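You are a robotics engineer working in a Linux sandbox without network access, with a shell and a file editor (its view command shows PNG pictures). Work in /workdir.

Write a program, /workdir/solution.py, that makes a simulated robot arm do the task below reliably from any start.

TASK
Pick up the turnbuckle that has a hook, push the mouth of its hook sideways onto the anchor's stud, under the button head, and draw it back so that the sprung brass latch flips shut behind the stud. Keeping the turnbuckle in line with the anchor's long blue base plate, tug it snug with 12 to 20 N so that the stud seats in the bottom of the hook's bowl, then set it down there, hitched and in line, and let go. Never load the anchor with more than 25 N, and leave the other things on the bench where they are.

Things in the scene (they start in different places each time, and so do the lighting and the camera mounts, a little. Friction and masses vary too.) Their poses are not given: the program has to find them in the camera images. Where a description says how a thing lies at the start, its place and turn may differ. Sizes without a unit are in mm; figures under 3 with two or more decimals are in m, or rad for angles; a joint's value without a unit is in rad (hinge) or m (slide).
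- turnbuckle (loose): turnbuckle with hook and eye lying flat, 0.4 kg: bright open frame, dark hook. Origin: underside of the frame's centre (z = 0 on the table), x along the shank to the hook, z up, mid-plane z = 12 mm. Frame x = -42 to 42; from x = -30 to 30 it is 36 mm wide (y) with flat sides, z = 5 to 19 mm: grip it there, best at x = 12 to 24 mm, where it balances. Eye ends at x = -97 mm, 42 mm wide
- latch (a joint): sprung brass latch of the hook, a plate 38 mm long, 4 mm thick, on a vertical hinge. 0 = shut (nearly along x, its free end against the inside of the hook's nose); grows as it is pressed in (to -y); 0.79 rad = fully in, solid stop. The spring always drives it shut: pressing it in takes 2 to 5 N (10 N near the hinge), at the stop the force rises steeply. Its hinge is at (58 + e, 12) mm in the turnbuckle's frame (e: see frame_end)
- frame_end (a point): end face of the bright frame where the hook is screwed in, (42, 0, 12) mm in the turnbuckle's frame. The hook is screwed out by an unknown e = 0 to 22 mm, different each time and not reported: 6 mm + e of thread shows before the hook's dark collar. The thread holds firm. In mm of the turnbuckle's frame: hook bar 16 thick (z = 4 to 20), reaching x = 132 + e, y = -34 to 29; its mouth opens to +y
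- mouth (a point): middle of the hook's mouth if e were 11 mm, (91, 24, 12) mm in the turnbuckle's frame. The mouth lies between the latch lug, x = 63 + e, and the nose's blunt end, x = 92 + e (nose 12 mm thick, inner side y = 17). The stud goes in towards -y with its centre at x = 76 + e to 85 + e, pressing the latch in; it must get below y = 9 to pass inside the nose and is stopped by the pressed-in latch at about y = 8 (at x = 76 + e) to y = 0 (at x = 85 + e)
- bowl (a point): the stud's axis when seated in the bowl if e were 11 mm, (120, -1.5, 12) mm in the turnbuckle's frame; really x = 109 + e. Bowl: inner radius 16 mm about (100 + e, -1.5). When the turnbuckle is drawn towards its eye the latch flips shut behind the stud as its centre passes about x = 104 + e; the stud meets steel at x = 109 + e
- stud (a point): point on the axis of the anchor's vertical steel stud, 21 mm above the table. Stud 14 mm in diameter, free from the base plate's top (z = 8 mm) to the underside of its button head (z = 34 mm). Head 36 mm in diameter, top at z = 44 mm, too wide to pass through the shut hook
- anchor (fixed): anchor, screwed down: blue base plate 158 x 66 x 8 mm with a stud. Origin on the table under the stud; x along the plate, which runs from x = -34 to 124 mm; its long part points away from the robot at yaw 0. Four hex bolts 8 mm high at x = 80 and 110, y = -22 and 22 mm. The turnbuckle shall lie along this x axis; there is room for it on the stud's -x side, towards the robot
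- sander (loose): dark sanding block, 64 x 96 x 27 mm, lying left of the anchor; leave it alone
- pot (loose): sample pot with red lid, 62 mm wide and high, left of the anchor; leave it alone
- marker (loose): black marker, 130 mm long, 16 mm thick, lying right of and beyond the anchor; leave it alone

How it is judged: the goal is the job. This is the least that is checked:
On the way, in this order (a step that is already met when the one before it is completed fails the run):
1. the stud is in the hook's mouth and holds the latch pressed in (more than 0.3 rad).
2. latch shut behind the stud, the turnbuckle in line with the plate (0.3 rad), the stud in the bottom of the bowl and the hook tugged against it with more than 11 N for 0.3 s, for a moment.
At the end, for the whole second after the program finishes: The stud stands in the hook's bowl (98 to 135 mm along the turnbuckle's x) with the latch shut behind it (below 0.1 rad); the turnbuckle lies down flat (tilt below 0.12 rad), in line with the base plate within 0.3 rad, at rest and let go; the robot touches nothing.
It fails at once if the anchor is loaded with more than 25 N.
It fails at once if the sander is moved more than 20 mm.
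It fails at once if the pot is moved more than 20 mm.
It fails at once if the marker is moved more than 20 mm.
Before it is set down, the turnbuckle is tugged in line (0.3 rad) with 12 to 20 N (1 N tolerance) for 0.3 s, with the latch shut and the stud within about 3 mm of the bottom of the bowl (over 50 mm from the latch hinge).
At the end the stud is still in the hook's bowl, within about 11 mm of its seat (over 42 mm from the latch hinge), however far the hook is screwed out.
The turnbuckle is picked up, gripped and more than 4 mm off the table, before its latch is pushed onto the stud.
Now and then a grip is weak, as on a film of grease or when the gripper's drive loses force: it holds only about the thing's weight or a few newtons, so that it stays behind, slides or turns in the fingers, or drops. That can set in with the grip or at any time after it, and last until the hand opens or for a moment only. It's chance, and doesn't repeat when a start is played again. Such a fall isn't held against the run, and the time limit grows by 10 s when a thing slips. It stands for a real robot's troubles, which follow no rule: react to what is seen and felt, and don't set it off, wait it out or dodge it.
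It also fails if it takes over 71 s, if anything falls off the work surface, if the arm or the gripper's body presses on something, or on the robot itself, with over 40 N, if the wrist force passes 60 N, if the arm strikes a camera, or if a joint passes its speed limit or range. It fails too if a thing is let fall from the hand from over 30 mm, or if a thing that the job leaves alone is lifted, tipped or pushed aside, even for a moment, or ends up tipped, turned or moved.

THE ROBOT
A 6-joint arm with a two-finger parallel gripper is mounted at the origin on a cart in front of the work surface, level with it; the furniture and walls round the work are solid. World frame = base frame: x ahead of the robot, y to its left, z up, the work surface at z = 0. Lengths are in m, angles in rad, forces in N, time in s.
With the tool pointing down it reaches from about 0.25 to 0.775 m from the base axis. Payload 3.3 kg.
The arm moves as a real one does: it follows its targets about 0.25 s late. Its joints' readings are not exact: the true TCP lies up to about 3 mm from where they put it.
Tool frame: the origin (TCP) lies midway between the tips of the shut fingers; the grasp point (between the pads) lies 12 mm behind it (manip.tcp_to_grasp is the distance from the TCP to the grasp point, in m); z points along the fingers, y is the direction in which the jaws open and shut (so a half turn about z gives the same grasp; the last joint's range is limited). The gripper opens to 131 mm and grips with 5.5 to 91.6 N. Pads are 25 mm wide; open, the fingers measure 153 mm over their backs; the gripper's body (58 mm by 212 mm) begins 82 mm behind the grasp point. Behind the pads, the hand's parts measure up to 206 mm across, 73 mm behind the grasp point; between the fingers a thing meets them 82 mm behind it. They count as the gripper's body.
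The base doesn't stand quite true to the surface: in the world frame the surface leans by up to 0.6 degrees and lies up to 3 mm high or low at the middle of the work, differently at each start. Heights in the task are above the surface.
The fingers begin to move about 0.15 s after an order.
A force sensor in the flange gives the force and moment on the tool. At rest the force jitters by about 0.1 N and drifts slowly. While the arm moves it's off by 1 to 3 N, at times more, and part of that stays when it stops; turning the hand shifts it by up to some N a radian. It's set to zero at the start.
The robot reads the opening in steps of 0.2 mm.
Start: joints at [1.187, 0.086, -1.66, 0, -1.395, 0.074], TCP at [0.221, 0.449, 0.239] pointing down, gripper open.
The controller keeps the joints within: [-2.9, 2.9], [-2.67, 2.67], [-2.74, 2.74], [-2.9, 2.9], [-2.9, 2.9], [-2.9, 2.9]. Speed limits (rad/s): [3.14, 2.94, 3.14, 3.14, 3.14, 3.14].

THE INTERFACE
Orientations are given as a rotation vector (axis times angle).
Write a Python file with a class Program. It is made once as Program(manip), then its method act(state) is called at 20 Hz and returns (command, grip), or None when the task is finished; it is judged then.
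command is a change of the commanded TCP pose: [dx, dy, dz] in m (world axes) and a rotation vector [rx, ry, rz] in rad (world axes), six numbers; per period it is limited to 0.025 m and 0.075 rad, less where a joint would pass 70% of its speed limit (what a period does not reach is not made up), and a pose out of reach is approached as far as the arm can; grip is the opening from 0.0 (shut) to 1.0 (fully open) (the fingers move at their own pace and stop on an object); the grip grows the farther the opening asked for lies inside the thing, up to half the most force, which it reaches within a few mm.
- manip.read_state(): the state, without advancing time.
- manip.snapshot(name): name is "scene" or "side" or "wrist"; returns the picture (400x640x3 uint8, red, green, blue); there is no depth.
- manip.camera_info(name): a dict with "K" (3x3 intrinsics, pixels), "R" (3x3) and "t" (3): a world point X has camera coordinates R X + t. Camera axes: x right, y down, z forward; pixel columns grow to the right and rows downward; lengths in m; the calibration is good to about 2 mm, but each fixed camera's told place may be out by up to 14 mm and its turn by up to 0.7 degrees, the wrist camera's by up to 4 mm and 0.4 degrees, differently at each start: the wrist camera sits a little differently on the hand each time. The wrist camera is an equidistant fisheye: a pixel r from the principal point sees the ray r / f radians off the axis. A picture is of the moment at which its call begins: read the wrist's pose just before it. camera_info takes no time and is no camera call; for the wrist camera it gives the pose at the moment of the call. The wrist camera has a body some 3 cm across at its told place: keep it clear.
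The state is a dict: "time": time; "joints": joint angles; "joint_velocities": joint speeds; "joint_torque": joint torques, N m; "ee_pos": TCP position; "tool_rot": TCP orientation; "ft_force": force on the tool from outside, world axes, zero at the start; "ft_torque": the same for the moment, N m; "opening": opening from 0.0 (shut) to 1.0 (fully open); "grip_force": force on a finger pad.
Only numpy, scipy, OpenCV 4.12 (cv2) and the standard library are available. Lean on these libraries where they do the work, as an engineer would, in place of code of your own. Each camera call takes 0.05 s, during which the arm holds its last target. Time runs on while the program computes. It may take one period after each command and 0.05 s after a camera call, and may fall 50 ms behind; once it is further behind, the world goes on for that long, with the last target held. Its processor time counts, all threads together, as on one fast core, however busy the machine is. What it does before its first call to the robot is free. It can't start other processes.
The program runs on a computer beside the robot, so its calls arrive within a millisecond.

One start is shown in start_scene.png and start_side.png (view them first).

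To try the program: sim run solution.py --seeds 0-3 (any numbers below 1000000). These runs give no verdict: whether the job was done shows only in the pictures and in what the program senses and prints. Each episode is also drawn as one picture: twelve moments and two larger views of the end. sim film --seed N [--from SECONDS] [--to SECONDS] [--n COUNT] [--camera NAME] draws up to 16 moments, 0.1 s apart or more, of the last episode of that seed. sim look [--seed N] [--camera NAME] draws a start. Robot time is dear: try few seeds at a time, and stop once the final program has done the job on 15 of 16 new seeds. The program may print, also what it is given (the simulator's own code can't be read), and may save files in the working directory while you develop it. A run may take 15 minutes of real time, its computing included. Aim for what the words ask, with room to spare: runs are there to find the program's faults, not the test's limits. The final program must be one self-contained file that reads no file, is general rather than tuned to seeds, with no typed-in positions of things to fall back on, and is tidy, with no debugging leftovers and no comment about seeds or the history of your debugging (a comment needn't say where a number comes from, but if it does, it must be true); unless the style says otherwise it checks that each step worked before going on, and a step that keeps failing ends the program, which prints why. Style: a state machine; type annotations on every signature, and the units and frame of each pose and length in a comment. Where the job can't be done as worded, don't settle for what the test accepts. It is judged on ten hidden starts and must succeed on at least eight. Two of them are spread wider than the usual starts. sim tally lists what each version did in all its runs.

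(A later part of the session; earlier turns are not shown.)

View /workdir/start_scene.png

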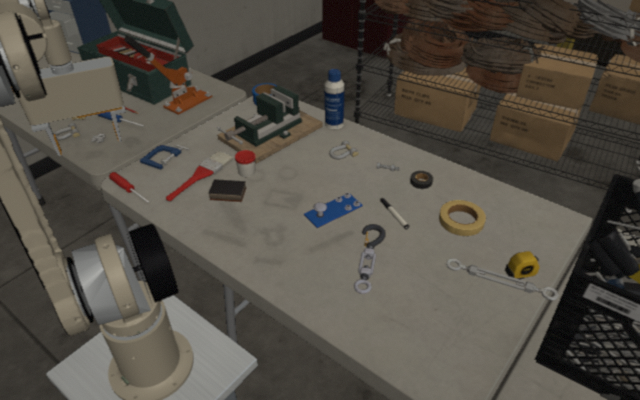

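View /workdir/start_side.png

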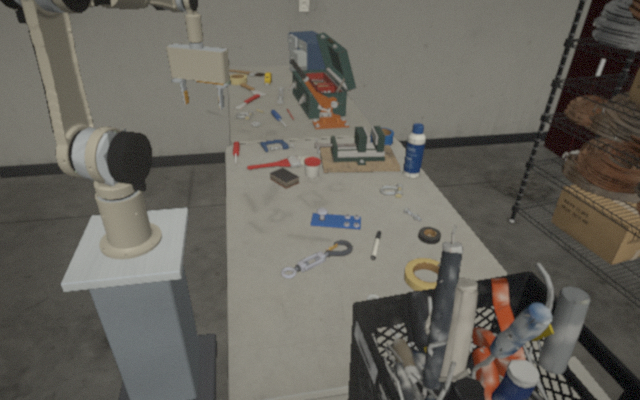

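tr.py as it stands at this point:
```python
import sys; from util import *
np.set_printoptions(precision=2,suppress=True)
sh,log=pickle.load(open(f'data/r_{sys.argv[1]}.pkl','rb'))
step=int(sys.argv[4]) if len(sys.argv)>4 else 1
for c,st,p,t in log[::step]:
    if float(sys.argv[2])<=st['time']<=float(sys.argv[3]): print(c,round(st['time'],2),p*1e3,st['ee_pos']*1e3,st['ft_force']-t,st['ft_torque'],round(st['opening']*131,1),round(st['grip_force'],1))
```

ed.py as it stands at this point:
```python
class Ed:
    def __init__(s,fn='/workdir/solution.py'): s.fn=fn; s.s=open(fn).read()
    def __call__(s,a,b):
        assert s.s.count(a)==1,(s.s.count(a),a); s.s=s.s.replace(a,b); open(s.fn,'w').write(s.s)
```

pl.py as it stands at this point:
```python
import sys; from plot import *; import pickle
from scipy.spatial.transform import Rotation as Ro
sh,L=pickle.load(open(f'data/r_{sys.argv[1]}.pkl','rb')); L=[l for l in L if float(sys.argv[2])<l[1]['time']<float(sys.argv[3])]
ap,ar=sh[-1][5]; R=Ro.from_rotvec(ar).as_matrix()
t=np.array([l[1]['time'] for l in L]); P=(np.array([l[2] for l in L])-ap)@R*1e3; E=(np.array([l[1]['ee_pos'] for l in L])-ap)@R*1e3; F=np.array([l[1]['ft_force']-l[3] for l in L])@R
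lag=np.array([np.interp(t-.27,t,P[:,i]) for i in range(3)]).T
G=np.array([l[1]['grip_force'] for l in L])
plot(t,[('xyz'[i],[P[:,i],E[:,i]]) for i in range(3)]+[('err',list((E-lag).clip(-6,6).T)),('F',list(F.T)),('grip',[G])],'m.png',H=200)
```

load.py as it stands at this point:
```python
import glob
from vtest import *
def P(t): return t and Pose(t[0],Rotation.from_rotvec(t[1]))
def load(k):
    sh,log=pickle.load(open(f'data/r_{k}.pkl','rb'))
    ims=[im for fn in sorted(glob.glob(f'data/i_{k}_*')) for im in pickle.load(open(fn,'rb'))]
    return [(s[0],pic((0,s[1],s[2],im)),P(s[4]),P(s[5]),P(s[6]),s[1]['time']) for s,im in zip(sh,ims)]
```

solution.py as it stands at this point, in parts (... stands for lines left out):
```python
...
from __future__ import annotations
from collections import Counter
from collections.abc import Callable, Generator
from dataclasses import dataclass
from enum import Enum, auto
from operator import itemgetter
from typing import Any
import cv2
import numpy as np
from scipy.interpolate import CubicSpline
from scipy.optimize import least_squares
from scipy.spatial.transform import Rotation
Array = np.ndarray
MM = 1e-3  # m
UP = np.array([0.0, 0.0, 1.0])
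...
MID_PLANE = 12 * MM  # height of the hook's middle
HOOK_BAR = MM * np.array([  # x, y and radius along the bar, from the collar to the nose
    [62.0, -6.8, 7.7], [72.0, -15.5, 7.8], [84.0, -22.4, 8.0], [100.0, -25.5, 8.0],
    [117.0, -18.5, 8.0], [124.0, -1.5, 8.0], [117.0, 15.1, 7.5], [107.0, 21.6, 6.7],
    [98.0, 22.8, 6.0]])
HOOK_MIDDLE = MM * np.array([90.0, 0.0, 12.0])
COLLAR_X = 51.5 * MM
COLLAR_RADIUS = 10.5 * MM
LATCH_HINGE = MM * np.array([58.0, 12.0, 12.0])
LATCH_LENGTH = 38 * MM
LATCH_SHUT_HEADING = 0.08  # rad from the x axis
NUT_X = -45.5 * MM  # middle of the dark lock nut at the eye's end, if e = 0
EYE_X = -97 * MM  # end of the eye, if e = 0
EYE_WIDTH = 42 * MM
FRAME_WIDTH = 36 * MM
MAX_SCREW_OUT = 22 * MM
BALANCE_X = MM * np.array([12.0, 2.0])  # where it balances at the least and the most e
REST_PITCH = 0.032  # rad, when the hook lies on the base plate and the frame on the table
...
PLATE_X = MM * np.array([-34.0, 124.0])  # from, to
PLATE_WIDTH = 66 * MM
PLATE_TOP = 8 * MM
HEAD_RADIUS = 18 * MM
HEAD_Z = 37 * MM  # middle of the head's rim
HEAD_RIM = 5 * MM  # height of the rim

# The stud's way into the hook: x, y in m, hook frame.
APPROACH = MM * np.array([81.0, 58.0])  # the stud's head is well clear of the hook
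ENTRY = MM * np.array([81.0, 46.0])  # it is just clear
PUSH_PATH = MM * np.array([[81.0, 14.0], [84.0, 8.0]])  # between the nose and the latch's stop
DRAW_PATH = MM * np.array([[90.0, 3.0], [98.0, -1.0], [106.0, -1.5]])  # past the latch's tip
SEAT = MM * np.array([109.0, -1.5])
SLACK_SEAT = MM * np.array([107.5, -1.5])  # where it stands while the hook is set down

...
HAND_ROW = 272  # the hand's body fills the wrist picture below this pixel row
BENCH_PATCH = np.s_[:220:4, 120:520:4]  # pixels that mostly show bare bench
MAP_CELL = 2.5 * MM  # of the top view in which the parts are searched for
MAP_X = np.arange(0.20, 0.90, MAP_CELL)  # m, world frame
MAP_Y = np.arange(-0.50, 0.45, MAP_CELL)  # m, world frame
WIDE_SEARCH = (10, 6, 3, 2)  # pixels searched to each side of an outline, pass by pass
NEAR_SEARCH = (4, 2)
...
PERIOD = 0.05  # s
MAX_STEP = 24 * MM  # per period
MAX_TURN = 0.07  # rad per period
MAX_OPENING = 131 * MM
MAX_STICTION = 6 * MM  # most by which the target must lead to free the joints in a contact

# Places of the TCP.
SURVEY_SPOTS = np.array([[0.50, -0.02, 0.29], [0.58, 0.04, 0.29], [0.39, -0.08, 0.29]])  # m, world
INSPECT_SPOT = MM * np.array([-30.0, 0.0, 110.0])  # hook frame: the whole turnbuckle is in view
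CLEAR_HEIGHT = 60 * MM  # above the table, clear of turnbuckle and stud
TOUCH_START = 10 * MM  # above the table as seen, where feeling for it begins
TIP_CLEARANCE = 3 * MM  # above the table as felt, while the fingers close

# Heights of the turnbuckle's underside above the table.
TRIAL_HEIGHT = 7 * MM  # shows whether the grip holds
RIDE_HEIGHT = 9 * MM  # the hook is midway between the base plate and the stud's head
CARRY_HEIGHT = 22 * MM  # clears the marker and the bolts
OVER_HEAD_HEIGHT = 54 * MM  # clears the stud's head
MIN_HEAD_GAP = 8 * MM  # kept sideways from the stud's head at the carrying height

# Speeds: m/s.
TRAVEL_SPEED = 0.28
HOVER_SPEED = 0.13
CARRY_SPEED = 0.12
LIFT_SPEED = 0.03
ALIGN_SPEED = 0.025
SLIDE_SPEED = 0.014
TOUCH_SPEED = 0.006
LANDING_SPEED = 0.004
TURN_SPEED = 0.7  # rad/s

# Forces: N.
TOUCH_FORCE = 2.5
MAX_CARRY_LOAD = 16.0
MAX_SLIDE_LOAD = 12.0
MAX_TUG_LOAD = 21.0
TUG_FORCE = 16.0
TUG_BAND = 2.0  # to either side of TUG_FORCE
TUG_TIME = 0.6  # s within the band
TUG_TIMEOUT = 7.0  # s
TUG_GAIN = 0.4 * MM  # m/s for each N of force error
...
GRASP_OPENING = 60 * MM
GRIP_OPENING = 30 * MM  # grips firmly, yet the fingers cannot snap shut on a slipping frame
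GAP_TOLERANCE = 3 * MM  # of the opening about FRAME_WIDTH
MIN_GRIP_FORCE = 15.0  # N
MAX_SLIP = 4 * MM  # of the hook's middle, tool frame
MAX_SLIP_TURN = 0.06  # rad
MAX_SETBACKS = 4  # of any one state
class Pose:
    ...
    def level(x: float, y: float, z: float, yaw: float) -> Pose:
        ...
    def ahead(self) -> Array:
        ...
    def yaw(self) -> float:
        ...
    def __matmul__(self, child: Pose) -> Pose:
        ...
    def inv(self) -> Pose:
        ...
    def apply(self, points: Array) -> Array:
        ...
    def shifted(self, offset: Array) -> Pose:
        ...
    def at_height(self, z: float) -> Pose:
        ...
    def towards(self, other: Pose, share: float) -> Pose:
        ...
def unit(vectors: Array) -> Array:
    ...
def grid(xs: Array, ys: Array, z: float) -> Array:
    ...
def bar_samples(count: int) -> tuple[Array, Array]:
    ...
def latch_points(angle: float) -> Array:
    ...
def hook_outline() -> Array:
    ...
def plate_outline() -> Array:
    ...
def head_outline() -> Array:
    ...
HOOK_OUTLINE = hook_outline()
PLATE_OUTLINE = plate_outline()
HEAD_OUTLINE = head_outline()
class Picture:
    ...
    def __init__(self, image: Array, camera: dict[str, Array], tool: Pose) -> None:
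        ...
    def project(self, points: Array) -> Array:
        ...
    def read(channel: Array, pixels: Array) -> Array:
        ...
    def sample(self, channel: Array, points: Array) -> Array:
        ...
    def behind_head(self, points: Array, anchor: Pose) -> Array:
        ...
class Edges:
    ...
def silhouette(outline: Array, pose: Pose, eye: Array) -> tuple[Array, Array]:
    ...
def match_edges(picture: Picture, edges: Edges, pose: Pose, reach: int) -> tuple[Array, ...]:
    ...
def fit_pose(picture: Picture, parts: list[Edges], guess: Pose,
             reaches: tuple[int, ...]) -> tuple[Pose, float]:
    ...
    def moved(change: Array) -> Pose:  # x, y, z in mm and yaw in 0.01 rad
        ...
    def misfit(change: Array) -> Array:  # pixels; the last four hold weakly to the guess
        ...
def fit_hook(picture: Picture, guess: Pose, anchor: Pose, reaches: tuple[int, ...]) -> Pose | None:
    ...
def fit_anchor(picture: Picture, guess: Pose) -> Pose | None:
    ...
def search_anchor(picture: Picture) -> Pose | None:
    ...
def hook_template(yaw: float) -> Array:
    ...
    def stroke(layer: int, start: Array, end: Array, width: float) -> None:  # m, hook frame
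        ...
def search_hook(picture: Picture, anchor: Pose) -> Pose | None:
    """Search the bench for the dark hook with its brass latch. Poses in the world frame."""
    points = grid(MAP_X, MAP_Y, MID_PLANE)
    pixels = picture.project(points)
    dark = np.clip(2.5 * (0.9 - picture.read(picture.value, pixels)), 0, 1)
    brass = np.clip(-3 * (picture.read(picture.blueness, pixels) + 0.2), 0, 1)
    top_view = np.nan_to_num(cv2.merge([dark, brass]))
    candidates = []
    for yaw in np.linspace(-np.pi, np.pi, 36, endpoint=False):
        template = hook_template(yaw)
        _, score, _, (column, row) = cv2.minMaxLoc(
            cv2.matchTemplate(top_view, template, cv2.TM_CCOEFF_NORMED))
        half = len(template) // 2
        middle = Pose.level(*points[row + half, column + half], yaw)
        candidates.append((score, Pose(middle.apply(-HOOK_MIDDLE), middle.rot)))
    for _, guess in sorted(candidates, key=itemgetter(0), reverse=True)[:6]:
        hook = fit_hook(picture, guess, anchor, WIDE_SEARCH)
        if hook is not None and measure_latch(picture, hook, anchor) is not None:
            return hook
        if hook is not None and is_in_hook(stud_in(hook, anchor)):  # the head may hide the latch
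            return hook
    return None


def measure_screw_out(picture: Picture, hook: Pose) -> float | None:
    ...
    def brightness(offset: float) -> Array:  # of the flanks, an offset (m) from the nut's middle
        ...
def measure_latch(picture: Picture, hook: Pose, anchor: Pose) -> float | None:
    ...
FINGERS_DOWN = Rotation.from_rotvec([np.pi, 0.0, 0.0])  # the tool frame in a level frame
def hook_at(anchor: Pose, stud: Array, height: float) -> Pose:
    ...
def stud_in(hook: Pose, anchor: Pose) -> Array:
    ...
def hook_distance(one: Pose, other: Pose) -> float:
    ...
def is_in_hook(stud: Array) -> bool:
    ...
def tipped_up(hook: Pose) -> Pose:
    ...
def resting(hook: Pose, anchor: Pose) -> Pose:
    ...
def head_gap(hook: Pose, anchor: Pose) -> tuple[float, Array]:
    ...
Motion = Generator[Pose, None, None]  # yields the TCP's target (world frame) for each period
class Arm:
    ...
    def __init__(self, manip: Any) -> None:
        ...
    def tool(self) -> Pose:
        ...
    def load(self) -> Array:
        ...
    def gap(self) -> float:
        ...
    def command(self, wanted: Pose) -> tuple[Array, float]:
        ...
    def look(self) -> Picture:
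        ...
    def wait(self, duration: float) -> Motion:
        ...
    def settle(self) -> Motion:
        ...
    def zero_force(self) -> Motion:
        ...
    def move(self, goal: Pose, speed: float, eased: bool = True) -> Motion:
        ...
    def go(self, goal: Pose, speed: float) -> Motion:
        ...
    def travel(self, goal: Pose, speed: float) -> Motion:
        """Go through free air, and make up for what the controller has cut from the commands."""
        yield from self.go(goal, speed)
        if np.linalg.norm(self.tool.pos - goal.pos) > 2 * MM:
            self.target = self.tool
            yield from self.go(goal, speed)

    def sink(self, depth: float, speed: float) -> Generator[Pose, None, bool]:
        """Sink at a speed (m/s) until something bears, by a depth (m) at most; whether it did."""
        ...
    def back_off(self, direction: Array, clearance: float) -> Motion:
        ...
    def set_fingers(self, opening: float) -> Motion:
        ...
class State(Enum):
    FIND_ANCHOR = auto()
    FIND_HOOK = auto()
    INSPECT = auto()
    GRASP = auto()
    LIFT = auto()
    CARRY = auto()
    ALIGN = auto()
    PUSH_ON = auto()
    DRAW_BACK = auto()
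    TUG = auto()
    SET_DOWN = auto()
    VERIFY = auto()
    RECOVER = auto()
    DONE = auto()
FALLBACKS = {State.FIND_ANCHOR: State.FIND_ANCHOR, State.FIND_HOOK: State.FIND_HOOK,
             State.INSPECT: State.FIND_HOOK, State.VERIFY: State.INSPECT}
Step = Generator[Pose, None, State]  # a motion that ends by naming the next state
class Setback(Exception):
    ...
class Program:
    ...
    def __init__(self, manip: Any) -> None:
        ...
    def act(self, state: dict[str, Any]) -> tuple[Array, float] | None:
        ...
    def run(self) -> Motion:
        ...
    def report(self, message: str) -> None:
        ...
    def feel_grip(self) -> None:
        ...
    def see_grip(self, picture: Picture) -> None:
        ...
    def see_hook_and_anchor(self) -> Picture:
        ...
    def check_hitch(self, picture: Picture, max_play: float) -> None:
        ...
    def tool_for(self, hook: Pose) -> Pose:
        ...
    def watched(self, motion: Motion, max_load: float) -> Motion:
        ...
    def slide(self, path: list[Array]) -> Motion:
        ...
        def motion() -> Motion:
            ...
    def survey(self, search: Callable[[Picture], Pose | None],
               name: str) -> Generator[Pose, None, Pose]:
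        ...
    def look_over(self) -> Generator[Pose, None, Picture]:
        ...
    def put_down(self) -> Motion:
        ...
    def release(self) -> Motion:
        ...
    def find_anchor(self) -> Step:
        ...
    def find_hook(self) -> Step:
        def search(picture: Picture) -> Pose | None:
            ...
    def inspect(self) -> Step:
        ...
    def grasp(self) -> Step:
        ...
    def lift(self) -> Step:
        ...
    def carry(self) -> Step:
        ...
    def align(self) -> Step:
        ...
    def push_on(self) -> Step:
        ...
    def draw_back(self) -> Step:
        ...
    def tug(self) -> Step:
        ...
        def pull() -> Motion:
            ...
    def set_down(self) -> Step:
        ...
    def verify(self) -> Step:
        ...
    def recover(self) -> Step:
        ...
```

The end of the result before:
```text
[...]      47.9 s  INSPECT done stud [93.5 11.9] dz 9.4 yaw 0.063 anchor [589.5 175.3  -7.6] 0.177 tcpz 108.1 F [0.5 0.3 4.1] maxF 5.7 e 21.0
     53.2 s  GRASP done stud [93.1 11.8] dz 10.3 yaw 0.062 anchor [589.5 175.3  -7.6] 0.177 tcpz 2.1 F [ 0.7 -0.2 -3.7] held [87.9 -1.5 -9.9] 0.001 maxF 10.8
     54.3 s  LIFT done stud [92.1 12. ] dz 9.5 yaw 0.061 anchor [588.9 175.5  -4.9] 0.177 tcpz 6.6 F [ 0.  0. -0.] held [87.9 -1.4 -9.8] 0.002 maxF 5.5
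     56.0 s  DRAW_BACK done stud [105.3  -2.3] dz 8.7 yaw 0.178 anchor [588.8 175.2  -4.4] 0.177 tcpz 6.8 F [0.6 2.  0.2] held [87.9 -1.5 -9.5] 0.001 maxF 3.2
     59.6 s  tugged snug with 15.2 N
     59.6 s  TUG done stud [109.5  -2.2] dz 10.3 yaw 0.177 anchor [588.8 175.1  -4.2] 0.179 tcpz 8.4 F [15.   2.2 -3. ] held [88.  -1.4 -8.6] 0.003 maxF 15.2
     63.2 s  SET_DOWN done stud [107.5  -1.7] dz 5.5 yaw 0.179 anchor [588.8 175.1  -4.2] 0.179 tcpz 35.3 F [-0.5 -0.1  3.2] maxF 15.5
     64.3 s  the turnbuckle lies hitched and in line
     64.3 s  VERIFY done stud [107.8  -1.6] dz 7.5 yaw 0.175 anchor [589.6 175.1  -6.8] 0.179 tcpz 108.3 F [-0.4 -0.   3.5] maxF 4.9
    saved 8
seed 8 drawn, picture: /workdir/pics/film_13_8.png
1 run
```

```bash
cd /workdir; cat > st.py <<'E'
import pickle,numpy as np,sys
for k in sys.argv[1:]:
    sh,L=pickle.load(open(f'/workdir/data/r_{k}.pkl','rb'))
    g=[l[1]['grip_force'] for l in L if l[0] in('CARRY','ALIGN')]
    T=[l for l in L if l[0]=='TUG']; FT=np.array([np.linalg.norm(l[1]['ft_force']-l[3]) for l in T])
    L=[l for l in L if l[0]=='SET_DOWN']
    F=np.array([l[1]['ft_force']-l[3] for l in L]); z=np.array([l[1]['ee_pos'][2] for l in L])*1e3
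    i=np.argmax(F[:,2]>2.5); print(k,'grip',np.percentile(g,[0,10,50,100]).round(1),'tug max',FT.max().round(1),'land',F[i-1:i+6,2].round(1),'v',((z[i-6]-z[i-1])/.25).round(1))
E
python3 st.py 2 3 4 5 6 7 8; python3 tr.py 7 12.4 14.6 3
python3 - <<'E'
from ed import Ed
rep=Ed()
rep("[[0.50, -0.02, 0.29], [0.58, 0.04, 0.29]","[[0.51, -0.02, 0.29], [0.60, 0.04, 0.29]")
rep("[81.0, 58.0]","[81.0, 64.0]")
rep("MIN_HEAD_GAP = 8 * MM","MIN_HEAD_GAP = 12 * MM")
rep("LANDING_SPEED = 0.004","LANDING_SPEED = 0.003")
rep('''        yield from self.go(goal, speed)
        if np.linalg.norm(self.tool.pos - goal.pos) > 2 * MM:
            self.target = self.tool
            yield from self.go(goal, speed)
''','''        for _ in range(2):
            yield from self.go(goal, speed)
            if np.linalg.norm(self.tool.pos - goal.pos) < 2 * MM:
                return
            self.target = self.tool
''')
rep('''        if hook is not None and measure_latch(picture, hook, anchor) is not None:
            return hook
        if hook is not None and is_in_hook(stud_in(hook, anchor)):  # the head may hide the latch
            return hook
''','''        # The latch must show as well, unless the stud's head can hide it.
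        if hook is not None and (measure_latch(picture, hook, anchor) is not None
                                 or head_gap(hook, anchor)[0] < 0):
            return hook
''')
E
mk(){ (cat solution.py shim.py faults.py; echo "FAULTS=$2") > $1; }
mk f1.py "[('PUSH_ON',0.1,40,9)]"; mk f2.py "[]"; cat >> f2.py <<'E'
_sa,_sh,_n=search_anchor,search_hook,Counter()
def search_anchor(p):
    _n['a']+=1; r=_sa(p); print('anchor',r and (r.pos*1e3,r.yaw)); return r if _n['a']>1 else None
def search_hook(p,a):
    _n['h']+=1; r=_sh(p,a); print('hook',r and (r.pos*1e3,r.yaw)); return r if _n['h']>2 else None
_hg=head_gap
def head_gap(h,a):
    import sys
    return (0.0,None) if sys._getframe(1).f_code.co_name=='<genexpr>' else _hg(h,a)
E
sim run f1.py --seeds 10; sim run f2.py --seeds 11
```

```text
2 grip [45.8 45.8 45.8 45.8] tug max 16.0 land [ 1.5  8.6 11.8 11.9 11.5 11.8  5. ] v 8.3
3 grip [45.8 45.8 45.8 45.8] tug max 15.6 land [ 0.8 10.6 10.8 10.8 10.9 10.9  5.5] v 9.5
4 grip [45.8 45.8 45.8 45.8] tug max 15.8 land [ 1.  12.8 14.6 14.7 14.6 14.6  5.3] v 6.3
5 grip [45.8 45.8 45.8 45.8] tug max 15.1 land [ 0.6  8.  16.8 16.7 16.7 16.3  5.7] v 5.0
6 grip [45.8 45.8 45.8 45.8] tug max 15.8 land [-0.2 10.3 14.7 14.4 14.2 14.5  4.8] v 6.1
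7 grip [45.7 45.7 45.8 45.8] tug max 16.0 land [1.8 6.1 7.1 7.6 7.7 7.7 3.8] v 6.2
8 grip [45.  45.8 45.8 45.8] tug max 15.2 land [-0.1  9.4 10.3 10.6 10.9 10.7  4. ] v 9.3
CARRY 12.57 [483.04 -40.94  23.86] [479.48 -49.15  24.26] [-0.24  0.13 -0.02] [-0.05  0.08 -0.01] 35.7 45.7
CARRY 12.77 [489.74 -25.4   23.86] [482.29 -45.12  25.91] [-0.79 -0.11  0.08] [-0.09  0.09 -0.01] 35.7 45.7
CARRY 12.97 [498.66  -4.69  23.86] [488.2  -32.35  26.65] [-0.65  0.78  0.75] [-0.03  0.08 -0.  ] 35.7 45.7
CARRY 13.12 [508.79  18.79  23.86] [493.74 -19.24  26.51] [-1.43 -0.97  1.17] [-0.11  0.11 -0.02] 35.7 45.7
CARRY 13.32 [519.08  42.68  23.86] [503.7    3.33  26.59] [ 0.29 -2.14 -0.78] [-0.09  0.09 -0.01] 35.7 45.7
CARRY 13.52 [528.51  64.57  23.86] [514.68  28.51  26.66] [-1.08 -0.98 -0.09] [-0.03  0.06 -0.02] 35.7 45.7
CARRY 13.72 [536.07  82.1   23.86] [524.99  52.85  26.68] [-1.13 -0.65 -0.9 ] [ 0.03  0.08 -0.02] 35.7 45.7
CARRY 13.87 [540.72  92.89  23.86] [531.59  68.5   26.62] [-1.08 -0.83 -0.79] [-0.03  0.09 -0.03] 35.7 45.7
CARRY 14.07 [541.69  95.15  23.86] [538.64  85.06  26.58] [-1.18 -0.87  0.34] [-0.01  0.07 -0.03] 35.7 45.7
CARRY 14.27 [541.69  95.15  23.86] [541.35  92.9   25.59] [-1.32 -0.55  0.48] [ 0.01  0.09 -0.03] 35.7 45.8
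CARRY 14.47 [541.69  95.15  23.86] [541.55  94.71  24.59] [-0.88 -1.17  0.35] [-0.04  0.07 -0.03] 35.7 45.8
seed 10: ran (45.36 s, 0.26 s of it while the program computed)
  peaks (forces smoothed over 0.04 s; joint_speed as a share of its limit): {'wrist_N': 17.4, 'joint_speed': 0.3}
  printed:
      2.6 s  FIND_ANCHOR done maxF 3.3
      3.0 s  FIND_HOOK done stud [ 39.9 150.9] dz 4.5 yaw -0.338 anchor [656.6  28.6  -9.9] -0.122 tcpz 290.4 F [ 0.9  1.6 -0.1] maxF 2.1
      5.5 s  INSPECT done stud [ 40.4 150.8] dz 5.3 yaw -0.334 anchor [656.6  28.6  -9.9] -0.122 tcpz 105.7 F [1.7 1.4 0. ] maxF 3.8 e 4.0
     10.0 s  GRASP done stud [ 39.7 148.2] dz 6.0 yaw -0.337 anchor [656.6  28.6  -9.9] -0.122 tcpz 2.8 F [-0.5  0.3 -4.8] held [80.6 -2.4 -5.4] 0.003 maxF 8.7
     11.9 s  LIFT done stud [ 39. 148.] dz 27.9 yaw -0.338 anchor [656.6  28.6  -9.9] -0.122 tcpz 24.5 F [0.1 0.  0.2] held [80.6 -2.4 -5.5] 0.003 maxF 5.6
     13.3 s  CARRY done stud [80.6 65. ] dz 28.1 yaw -0.125 anchor [656.6  28.6  -9.9] -0.122 tcpz 24.7 F [-0.3  0.   0.1] held [80.6 -2.4 -5.5] 0.003 maxF 2.0
     15.2 s  ALIGN done stud [81.1 45.1] dz 8.7 yaw -0.124 anchor [655.6  27.8  -6. ] -0.124 tcpz 9.3 F [-0.1 -0.1 -0.1] held [80.6 -2.4 -5.4] 0.003 maxF 1.4
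     15.4 s  *** fault ('PUSH_ON', 0.1, 40, 9)
     15.6 s  PUSH_ON failed: the pads are 39 mm apart, not on the frame
     17.1 s  RECOVER done stud [81.3 42.6] dz 5.4 yaw -0.124 anchor [655.6  27.8  -6. ] -0.124 tcpz 42.8 F [-0.5  0.9  4.2] maxF 5.6
     18.2 s  INSPECT done stud [81.1 46.1] dz 3.9 yaw -0.145 anchor [656.4  27.9  -7.4] -0.120 tcpz 109.2 F [ 0.2 -0.2  3.8] maxF 5.6 e 5.0
     22.4 s  GRASP done stud [81.1 46.2] dz 5.5 yaw -0.146 anchor [656.4  27.9  -7.4] -0.120 tcpz 3.7 F [-0.  -0.5 -1.8] held [80.  -2.4 -3.8] 0.001 maxF 9.6
     26.2 s  LIFT done stud [72.1 55.7] dz 22.6 yaw -0.146 anchor [655.8  27.8  -6.1] -0.124 tcpz 25.2 F [ 0.1 -0.1 -0. ] held [80.  -2.4 -3.2] 0.001 maxF 5.0
     27.1 s  CARRY done stud [80.4 63.4] dz 23.1 yaw -0.126 anchor [655.8  27.8  -6.1] -0.124 tcpz 25.5 F [ 0.1 -0.   0.5] held [80.  -2.4 -3.2] 0.001 maxF 1.2
     29.0 s  ALIGN done stud [81.2 45.2] dz 9.2 yaw -0.124 anchor [655.7  27.8  -6.2] -0.125 tcpz 11.6 F [ 0.1  0.  -0.1] held [79.9 -2.4 -3.3] 0.001 maxF 1.1
     32.9 s  PUSH_ON done stud [85.   6.7] dz 9.1 yaw -0.120 anchor [656.1  26.5  -5. ] -0.119 tcpz 10.8 F [-0.7 -3.9  3.3] held [80.1 -2.4 -5.4] -0.001 maxF 5.2
     35.5 s  DRAW_BACK done stud [105.8  -1.6] dz 9.2 yaw -0.119 anchor [656.4  26.6  -5.2] -0.118 tcpz 12.3 F [ 0.4 -0.   0.4] held [80.  -2.5 -3.5] 0.001 maxF 5.1
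     38.9 s  tugged snug with 15.3 N
     38.9 s  TUG done stud [109.8  -1.5] dz 9.3 yaw -0.129 anchor [656.6  26.6  -5.5] -0.117 tcpz 13.7 F [15.1 -2.3 -4. ] held [79.9 -2.3 -1.1] 0.009 maxF 15.7
     42.9 s  SET_DOWN done stud [107.   -2.2] dz 8.5 yaw -0.108 anchor [656.6  26.6  -5.5] -0.117 tcpz 41.2 F [-0.5  0.1  2.6] maxF 15.8
     44.0 s  the turnbuckle lies hitched and in line
     44.0 s  VERIFY done stud [107.   -2.7] dz 6.4 yaw -0.113 anchor [657.4  27.3  -7.6] -0.119 tcpz 109.9 F [-0.1  0.1  3.5] maxF 4.8
    saved 9
seed 10 drawn, picture: /workdir/pics/film_14_10.png
1 run
seed 11: ran (39.73 s, 0.83 s of it while the program computed)
  peaks (forces smoothed over 0.04 s; joint_speed as a share of its limit): {'wrist_N': 16.61, 'joint_speed': 0.3}
  printed:
    anchor (array([492.6, 159.3, -13.2]), -0.15538144489273412)
    anchor (array([491.7, 157.4, -14. ]), -0.1484690336015984)
      3.9 s  FIND_ANCHOR done maxF 3.7
    hook (array([445.5, -41.5,  -9.1]), -0.022736394441787485)
    hook (array([446.3, -41.9,  -4.7]), -0.027256810955197823)
    hook (array([445.8, -39.7, -10.3]), -0.02149885819223849)
      8.6 s  FIND_HOOK done stud [ 41.7 198. ] dz 3.7 yaw -0.021 anchor [491.7 157.4 -14. ] -0.148 tcpz 290.4 F [-1.4  1.3 -0.1] maxF 4.7
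     11.0 s  INSPECT done stud [ 42.2 197.6] dz 6.1 yaw -0.018 anchor [491.7 157.4 -14. ] -0.148 tcpz 100.7 F [-1.4  0.6  0.2] maxF 2.8 e 11.0
     15.5 s  GRASP done stud [ 42.8 198.6] dz 7.8 yaw -0.017 anchor [491.7 157.4 -14. ] -0.148 tcpz -1.1 F [-0.4  0.1 -4.8] held [83.5  1.1 -7. ] -0.002 maxF 14.1
     17.5 s  LIFT done stud [ 41.8 198.6] dz 29.7 yaw -0.017 anchor [491.7 157.4 -14. ] -0.148 tcpz 20.6 F [-0.1 -0.1 -0.1] held [83.5  1.1 -7. ] -0.002 maxF 5.6
     21.4 s  CARRY done stud [80.7 63.8] dz 30.5 yaw -0.148 anchor [491.7 157.4 -14. ] -0.148 tcpz 21.4 F [0.2 0.5 1.1] held [83.4  1.1 -7.1] -0.002 maxF 2.0
     23.8 s  ALIGN done stud [81.1 45. ] dz 8.1 yaw -0.151 anchor [494.4 160.2 -10.7] -0.152 tcpz 2.5 F [-0.1  0.1  0.2] held [83.5  1.1 -6.9] -0.002 maxF 1.2
     27.7 s  PUSH_ON done stud [84.5  7.1] dz 8.1 yaw -0.153 anchor [494.9 159.1  -9.6] -0.151 tcpz 3.6 F [-1.5 -4.  -0.4] held [83.5  1.3 -6.9] -0.000 maxF 4.7
     30.3 s  DRAW_BACK done stud [106.   -1.9] dz 9.2 yaw -0.152 anchor [495.2 158.9  -9. ] -0.150 tcpz 4.9 F [ 0.3  0.2 -0.5] held [83.5  1.2 -7.2] 0.001 maxF 4.5
     33.4 s  tugged snug with 14.9 N
     33.4 s  TUG done stud [109.4  -2.4] dz 10.8 yaw -0.151 anchor [495.2 158.9  -9.3] -0.150 tcpz 6.1 F [14.6 -3.3 -2.9] held [83.5  1.2 -6.7] 0.001 maxF 15.6
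     37.2 s  SET_DOWN done stud [107.4  -1.8] dz 7.6 yaw -0.150 anchor [495.2 158.9  -9.3] -0.150 tcpz 32.5 F [-0.1 -0.6  5.6] maxF 15.5
     38.3 s  the turnbuckle lies hitched and in line
     38.3 s  VERIFY done stud [107.9  -1.6] dz 6.0 yaw -0.154 anchor [496.2 158.7 -11.7] -0.153 tcpz 105.5 F [0.4 0.3 4.5] maxF 5.6
    saved 10
seed 11 drawn, picture: /workdir/pics/film_15_11.png
1 run
```

```bash
cd /workdir; python3 pl.py 9 26 43; python3 - <<'E'
from load import *
S=load(9); out=[]
for st,p,h,a,held,t in S:
    if t>22 and held: print(st,round(t,1),(held.apply(HOOK_MIDDLE)*1e3).round(1),round(held.yaw,3),end=' | ')
for T in (9.9,22.4,29,32.9):
    st,p,h,a,held,t=min(S,key=lambda s:abs(s[-1]-T)); out.append(cv2.resize(cv2.convertScaleAbs(p.im[:,170:400,::-1],alpha=1.4),None,fx=2,fy=2,interpolation=cv2.INTER_CUBIC))
cv2.imwrite('m2.png',np.hstack(out))
E
```

View /workdir/m.png

View /workdir/m2.png

```text
GRASP 22.4 [80.6 -2.4 -5.4] 0.003 | LIFT 22.5 [80.  -2.4 -3.8] 0.001 | LIFT 22.7 [80.  -2.4 -3.9] 0.001 | LIFT 23.0 [80.  -2.5 -3.7] 0.001 | LIFT 23.2 [79.9 -2.4 -3.3] 0.002 | LIFT 23.6 [79.9 -2.4 -3.3] 0.001 | LIFT 23.8 [79.9 -2.4 -3.3] 0.001 | LIFT 24.1 [79.9 -2.4 -3.3] 0.001 | LIFT 24.3 [79.9 -2.4 -3.3] 0.001 | LIFT 24.6 [79.9 -2.4 -3.3] 0.001 | LIFT 24.8 [80.  -2.4 -3.2] 0.002 | LIFT 25.2 [80.  -2.4 -3.2] 0.001 | LIFT 25.4 [80.  -2.4 -3.2] 0.001 | LIFT 25.7 [80.  -2.4 -3.2] 0.001 | LIFT 25.9 [80.  -2.4 -3.2] 0.001 | LIFT 26.2 [80.  -2.4 -3.2] 0.001 | CARRY 26.4 [80.  -2.4 -3.2] 0.001 | CARRY 26.7 [80.  -2.4 -3.2] 0.001 | CARRY 26.9 [80.  -2.4 -3.2] 0.001 | ALIGN 27.3 [80.  -2.4 -3.2] 0.001 | ALIGN 27.5 [80.  -2.4 -3.2] 0.001 | ALIGN 27.8 [80.  -2.4 -3.3] 0.001 | ALIGN 28.0 [80.  -2.4 -3.3] 0.001 | ALIGN 28.3 [80.  -2.4 -3.2] 0.001 | ALIGN 28.5 [79.9 -2.4 -3.3] 0.001 | ALIGN 28.8 [79.9 -2.5 -3.3] 0.002 | ALIGN 29.0 [79.9 -2.4 -3.3] 0.001 | PUSH_ON 29.3 [79.9 -2.4 -3.3] 0.001 | PUSH_ON 29.5 [79.9 -2.4 -3.3] 0.001 | PUSH_ON 29.8 [79.9 -2.4 -3.3] 0.002 |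 PUSH_ON 30.0 [79.9 -2.5 -3.4] 0.001 | PUSH_ON 30.3 [79.9 -2.5 -3.4] 0.0 | PUSH_ON 30.5 [79.9 -2.5 -3.4] -0.0 | PUSH_ON 30.8 [79.9 -2.5 -3.5] -0.0 | PUSH_ON 31.0 [79.9 -2.5 -3.4] -0.0 | PUSH_ON 31.3 [79.9 -2.5 -3.5] -0.0 | PUSH_ON 31.5 [79.9 -2.4 -3.4] -0.0 | PUSH_ON 31.8 [79.8 -2.3 -3.8] 0.003 | PUSH_ON 32.0 [79.9 -2.3 -3.7] 0.004 | PUSH_ON 32.3 [79.9 -2.3 -3.7] 0.005 | PUSH_ON 32.5 [79.9 -2.2 -3.7] 0.004 | PUSH_ON 32.8 [80.  -2.2 -3.9] 0.005 | PUSH_ON 32.9 [80.  -2.4 -5.3] -0.001 | DRAW_BACK 33.2 [80.1 -2.4 -5.4] -0.001 | DRAW_BACK 33.4 [80.  -2.3 -4.7] 0.002 | DRAW_BACK 33.7 [80.1 -2.4 -4.5] 0.002 | DRAW_BACK 33.9 [80.  -2.4 -4.7] 0.001 | DRAW_BACK 34.2 [80.1 -2.4 -4.5] 0.001 | DRAW_BACK 34.4 [80.1 -2.4 -4.1] 0.0 | DRAW_BACK 34.7 [80.  -2.4 -4.2] 0.0 | DRAW_BACK 34.9 [80.  -2.4 -4.1] -0.0 | DRAW_BACK 35.2 [80.  -2.5 -4.2] -0.0 | DRAW_BACK 35.4 [80.  -2.5 -3.4] 0.0 | DRAW_BACK 35.5 [80.  -2.5 -3.6] 0.0 | TUG 35.9 [80.  -2.5 -3.5] 0.001 | TUG 36.2 [79.9 -2.5 -3.6] 0.003 | TUG 36.4 [79.9 -2.5 -3.5] 0.004 | TUG 36.7 [79.9 -2.5 -3.4] 0.004 | TUG 36.9 [79.9 -2.4 -3.1] 0.003 | TUG 37.2 [79.9 -2.3 -2.6] 0.006 | TUG 37.4 [79.9 -2.3 -2.1] 0.006 | TUG 37.7 [79.8 -2.3 -1.9] 0.007 | TUG 37.9 [79.8 -2.3 -1.7] 0.008 | TUG 38.2 [79.9 -2.3 -1.6] 0.008 | TUG 38.4 [79.8 -2.3 -1.5] 0.009 | TUG 38.7 [79.8 -2.3 -1.1] 0.009 | TUG 38.9 [79.9 -2.2 -1.1] 0.009 | SET_DOWN 39.6 [79.9 -2.3 -1.1] 0.009 | SET_DOWN 39.9 [79.9 -2.5 -2.8] 0.001 | SET_DOWN 40.1 [79.9 -2.5 -3.1] 0.002 | VERIFY 44.0 [79.9 -2.5 -3. ] 0.001 |
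```

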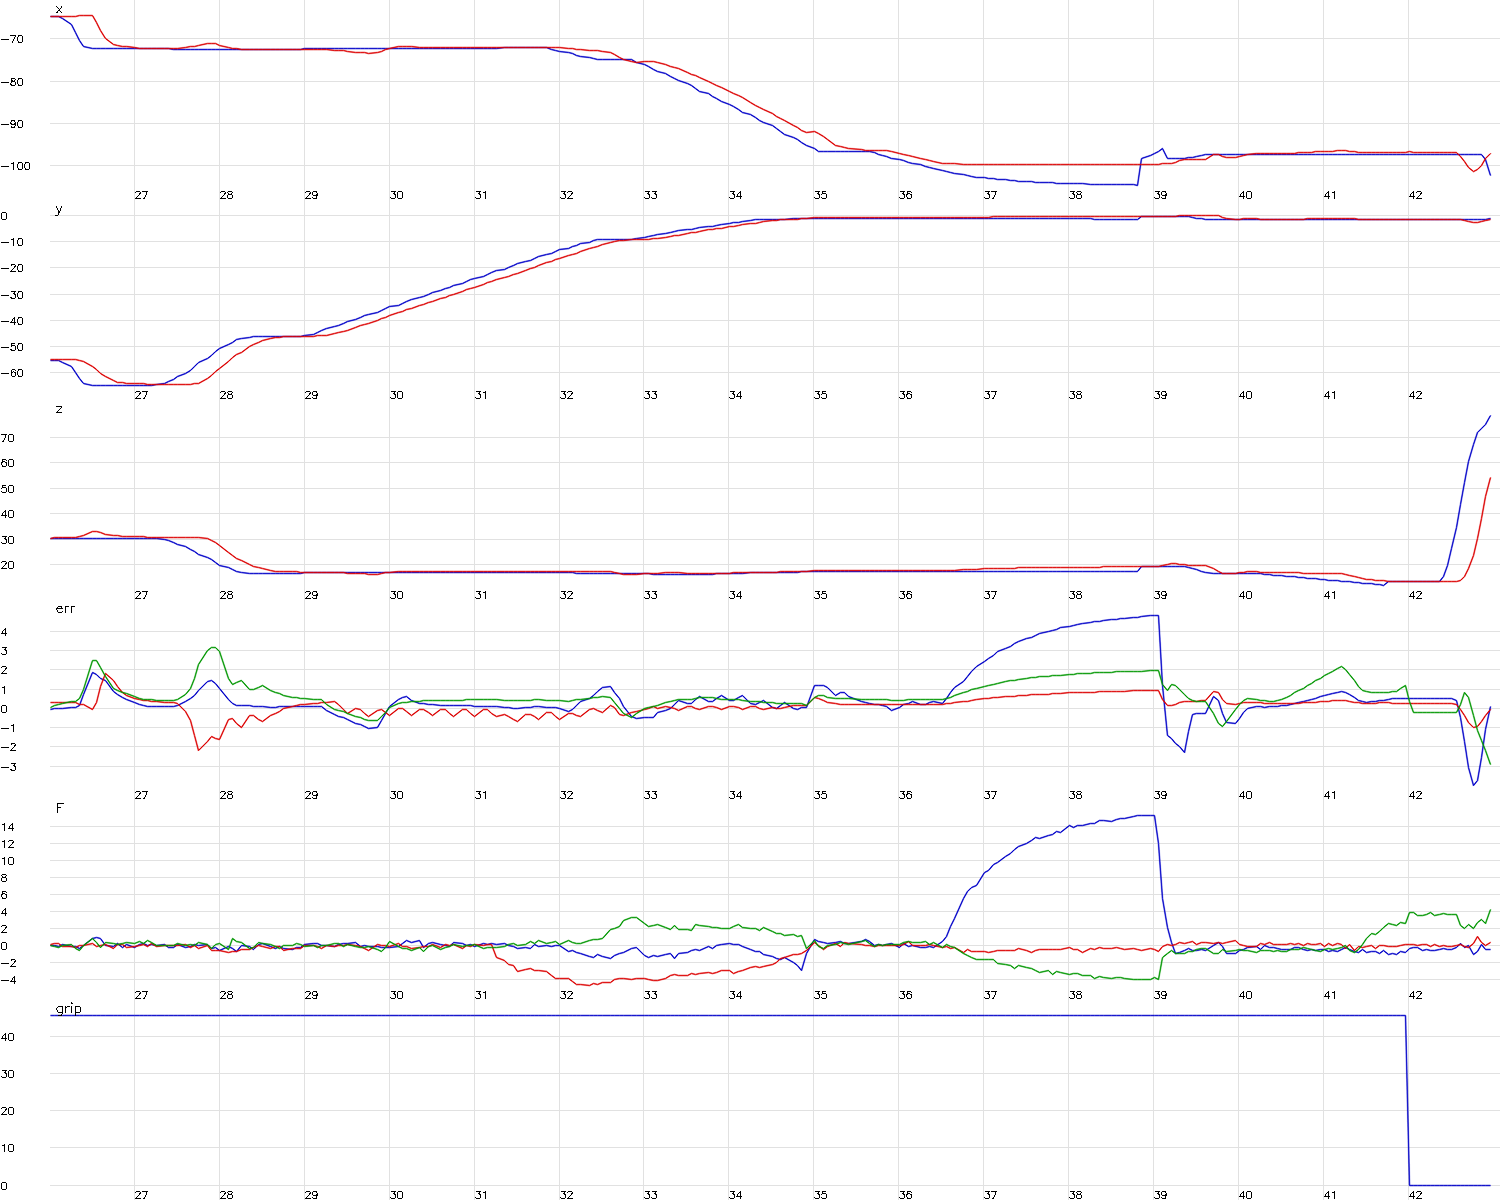

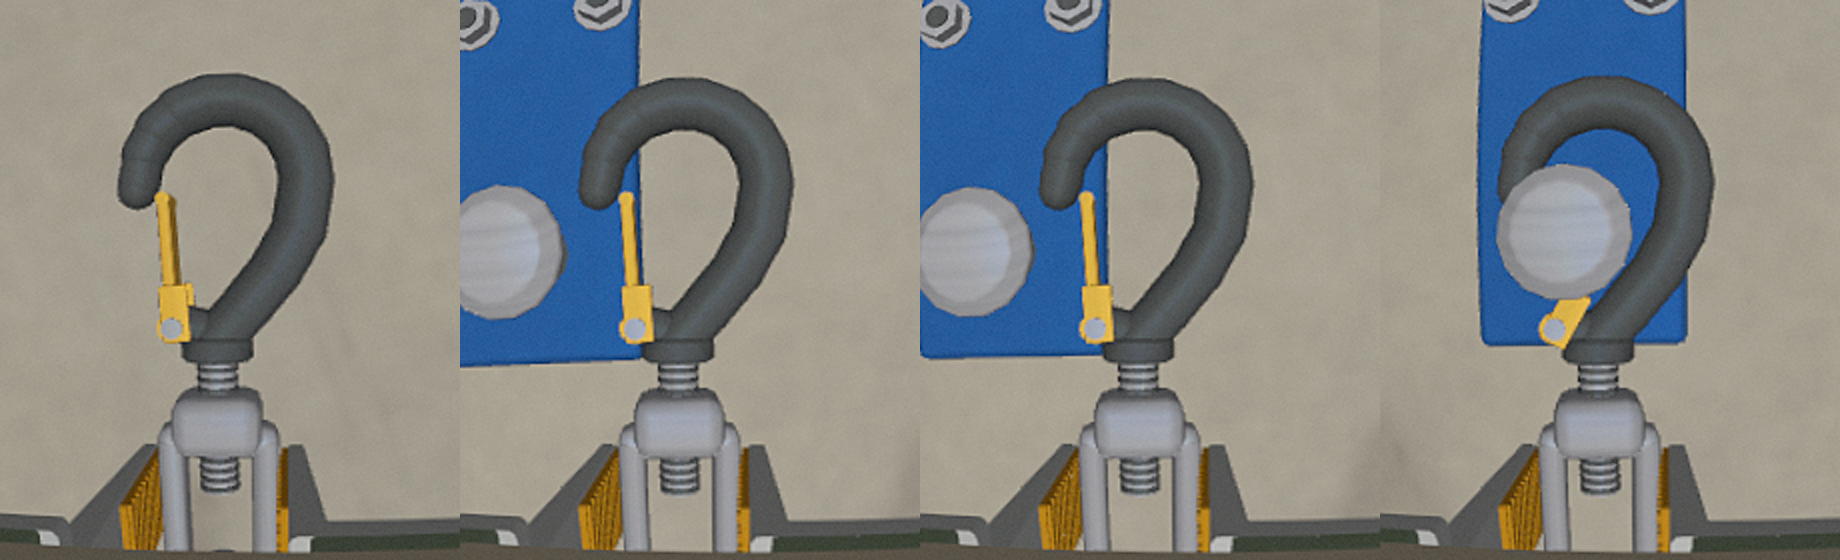

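```bash
cd /workdir; cat > cal.py <<'E'
from load import *
import solution as S_
base=S_.PLATE_OUTLINE.copy(); hb=S_.HEAD_OUTLINE.copy()
D={k:load(k) for k in (2,3,4,5,6,7,8,10)}
for inset in (0,0.2,0.35):
    o=base.copy(); o[:,:2]-=inset*MM*o[:,3:5]; S_.PLATE_OUTLINE=o
    rows=[]
    for k,S in D.items():
        sh,L=pickle.load(open(f'data/r_{k}.pkl','rb')); L=[l for l in L if l[0]=='SET_DOWN']
        F=np.array([l[1]['ft_force']-l[3] for l in L]); i=np.argmax(F[:,2]>2.5); tool=Pose(L[i][1]['ee_pos'],Rotation.from_rotvec(L[i][1]['tool_rot']))
        st,p,h,a,held,t=[s for s in S if s[0]=='SET_DOWN'][-1]
        aa=S_.fit_anchor(p,a); hh=fit_hook(p,p.tool@held,aa,WIDE_SEARCH); land=tool@(p.tool.inv()@hh)
        far=S_.fit_anchor(S[0][1],S[1][3]); v=S[-1]; av=S_.fit_anchor(v[1],v[3]); hv=fit_hook(v[1],resting(hook_at(av,SLACK_SEAT,0.005),av),av,WIDE_SEARCH)
        al=[s for s in S if s[0]=='ALIGN'][-1]; ae=S_.fit_anchor(al[1],al[3])
        rows.append([land.apply(HOOK_MIDDLE)[2]-aa.pos[2]-.012,hv.apply(HOOK_MIDDLE)[2]-av.pos[2]-.012,far.pos[2]-aa.pos[2],ae.pos[2]-aa.pos[2]])
    print(inset,'\n',(np.array(rows).T*1e3).round(1),(np.mean(rows,0)*1e3).round(2))
E
python3 cal.py
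```

```text
Traceback (most recent call last):
  File "/workdir/cal.py", line 13, in <module>
    far=S_.fit_anchor(S[0][1],S[1][3]); v=S[-1]; av=S_.fit_anchor(v[1],v[3]); hv=fit_hook(v[1],resting(hook_at(av,SLACK_SEAT,0.005),av),av,WIDE_SEARCH)
  File "/workdir/solution.py", line 363, in fit_anchor
    anchor, share = fit_pose(picture, parts, guess, WIDE_SEARCH)
                    ~~~~~~~~^^^^^^^^^^^^^^^^^^^^^^^^^^^^^^^^^^^^
  File "/workdir/solution.py", line 342, in fit_pose
    matches = [match_edges(picture, edges, moved(change), reach) for edges in parts]
                                           ~~~~~^^^^^^^^
  File "/workdir/solution.py", line 333, in moved
    return Pose(guess.pos + MM * change[:3],
                ^^^^^^^^^
AttributeError: 'NoneType' object has no attribute 'pos'
```

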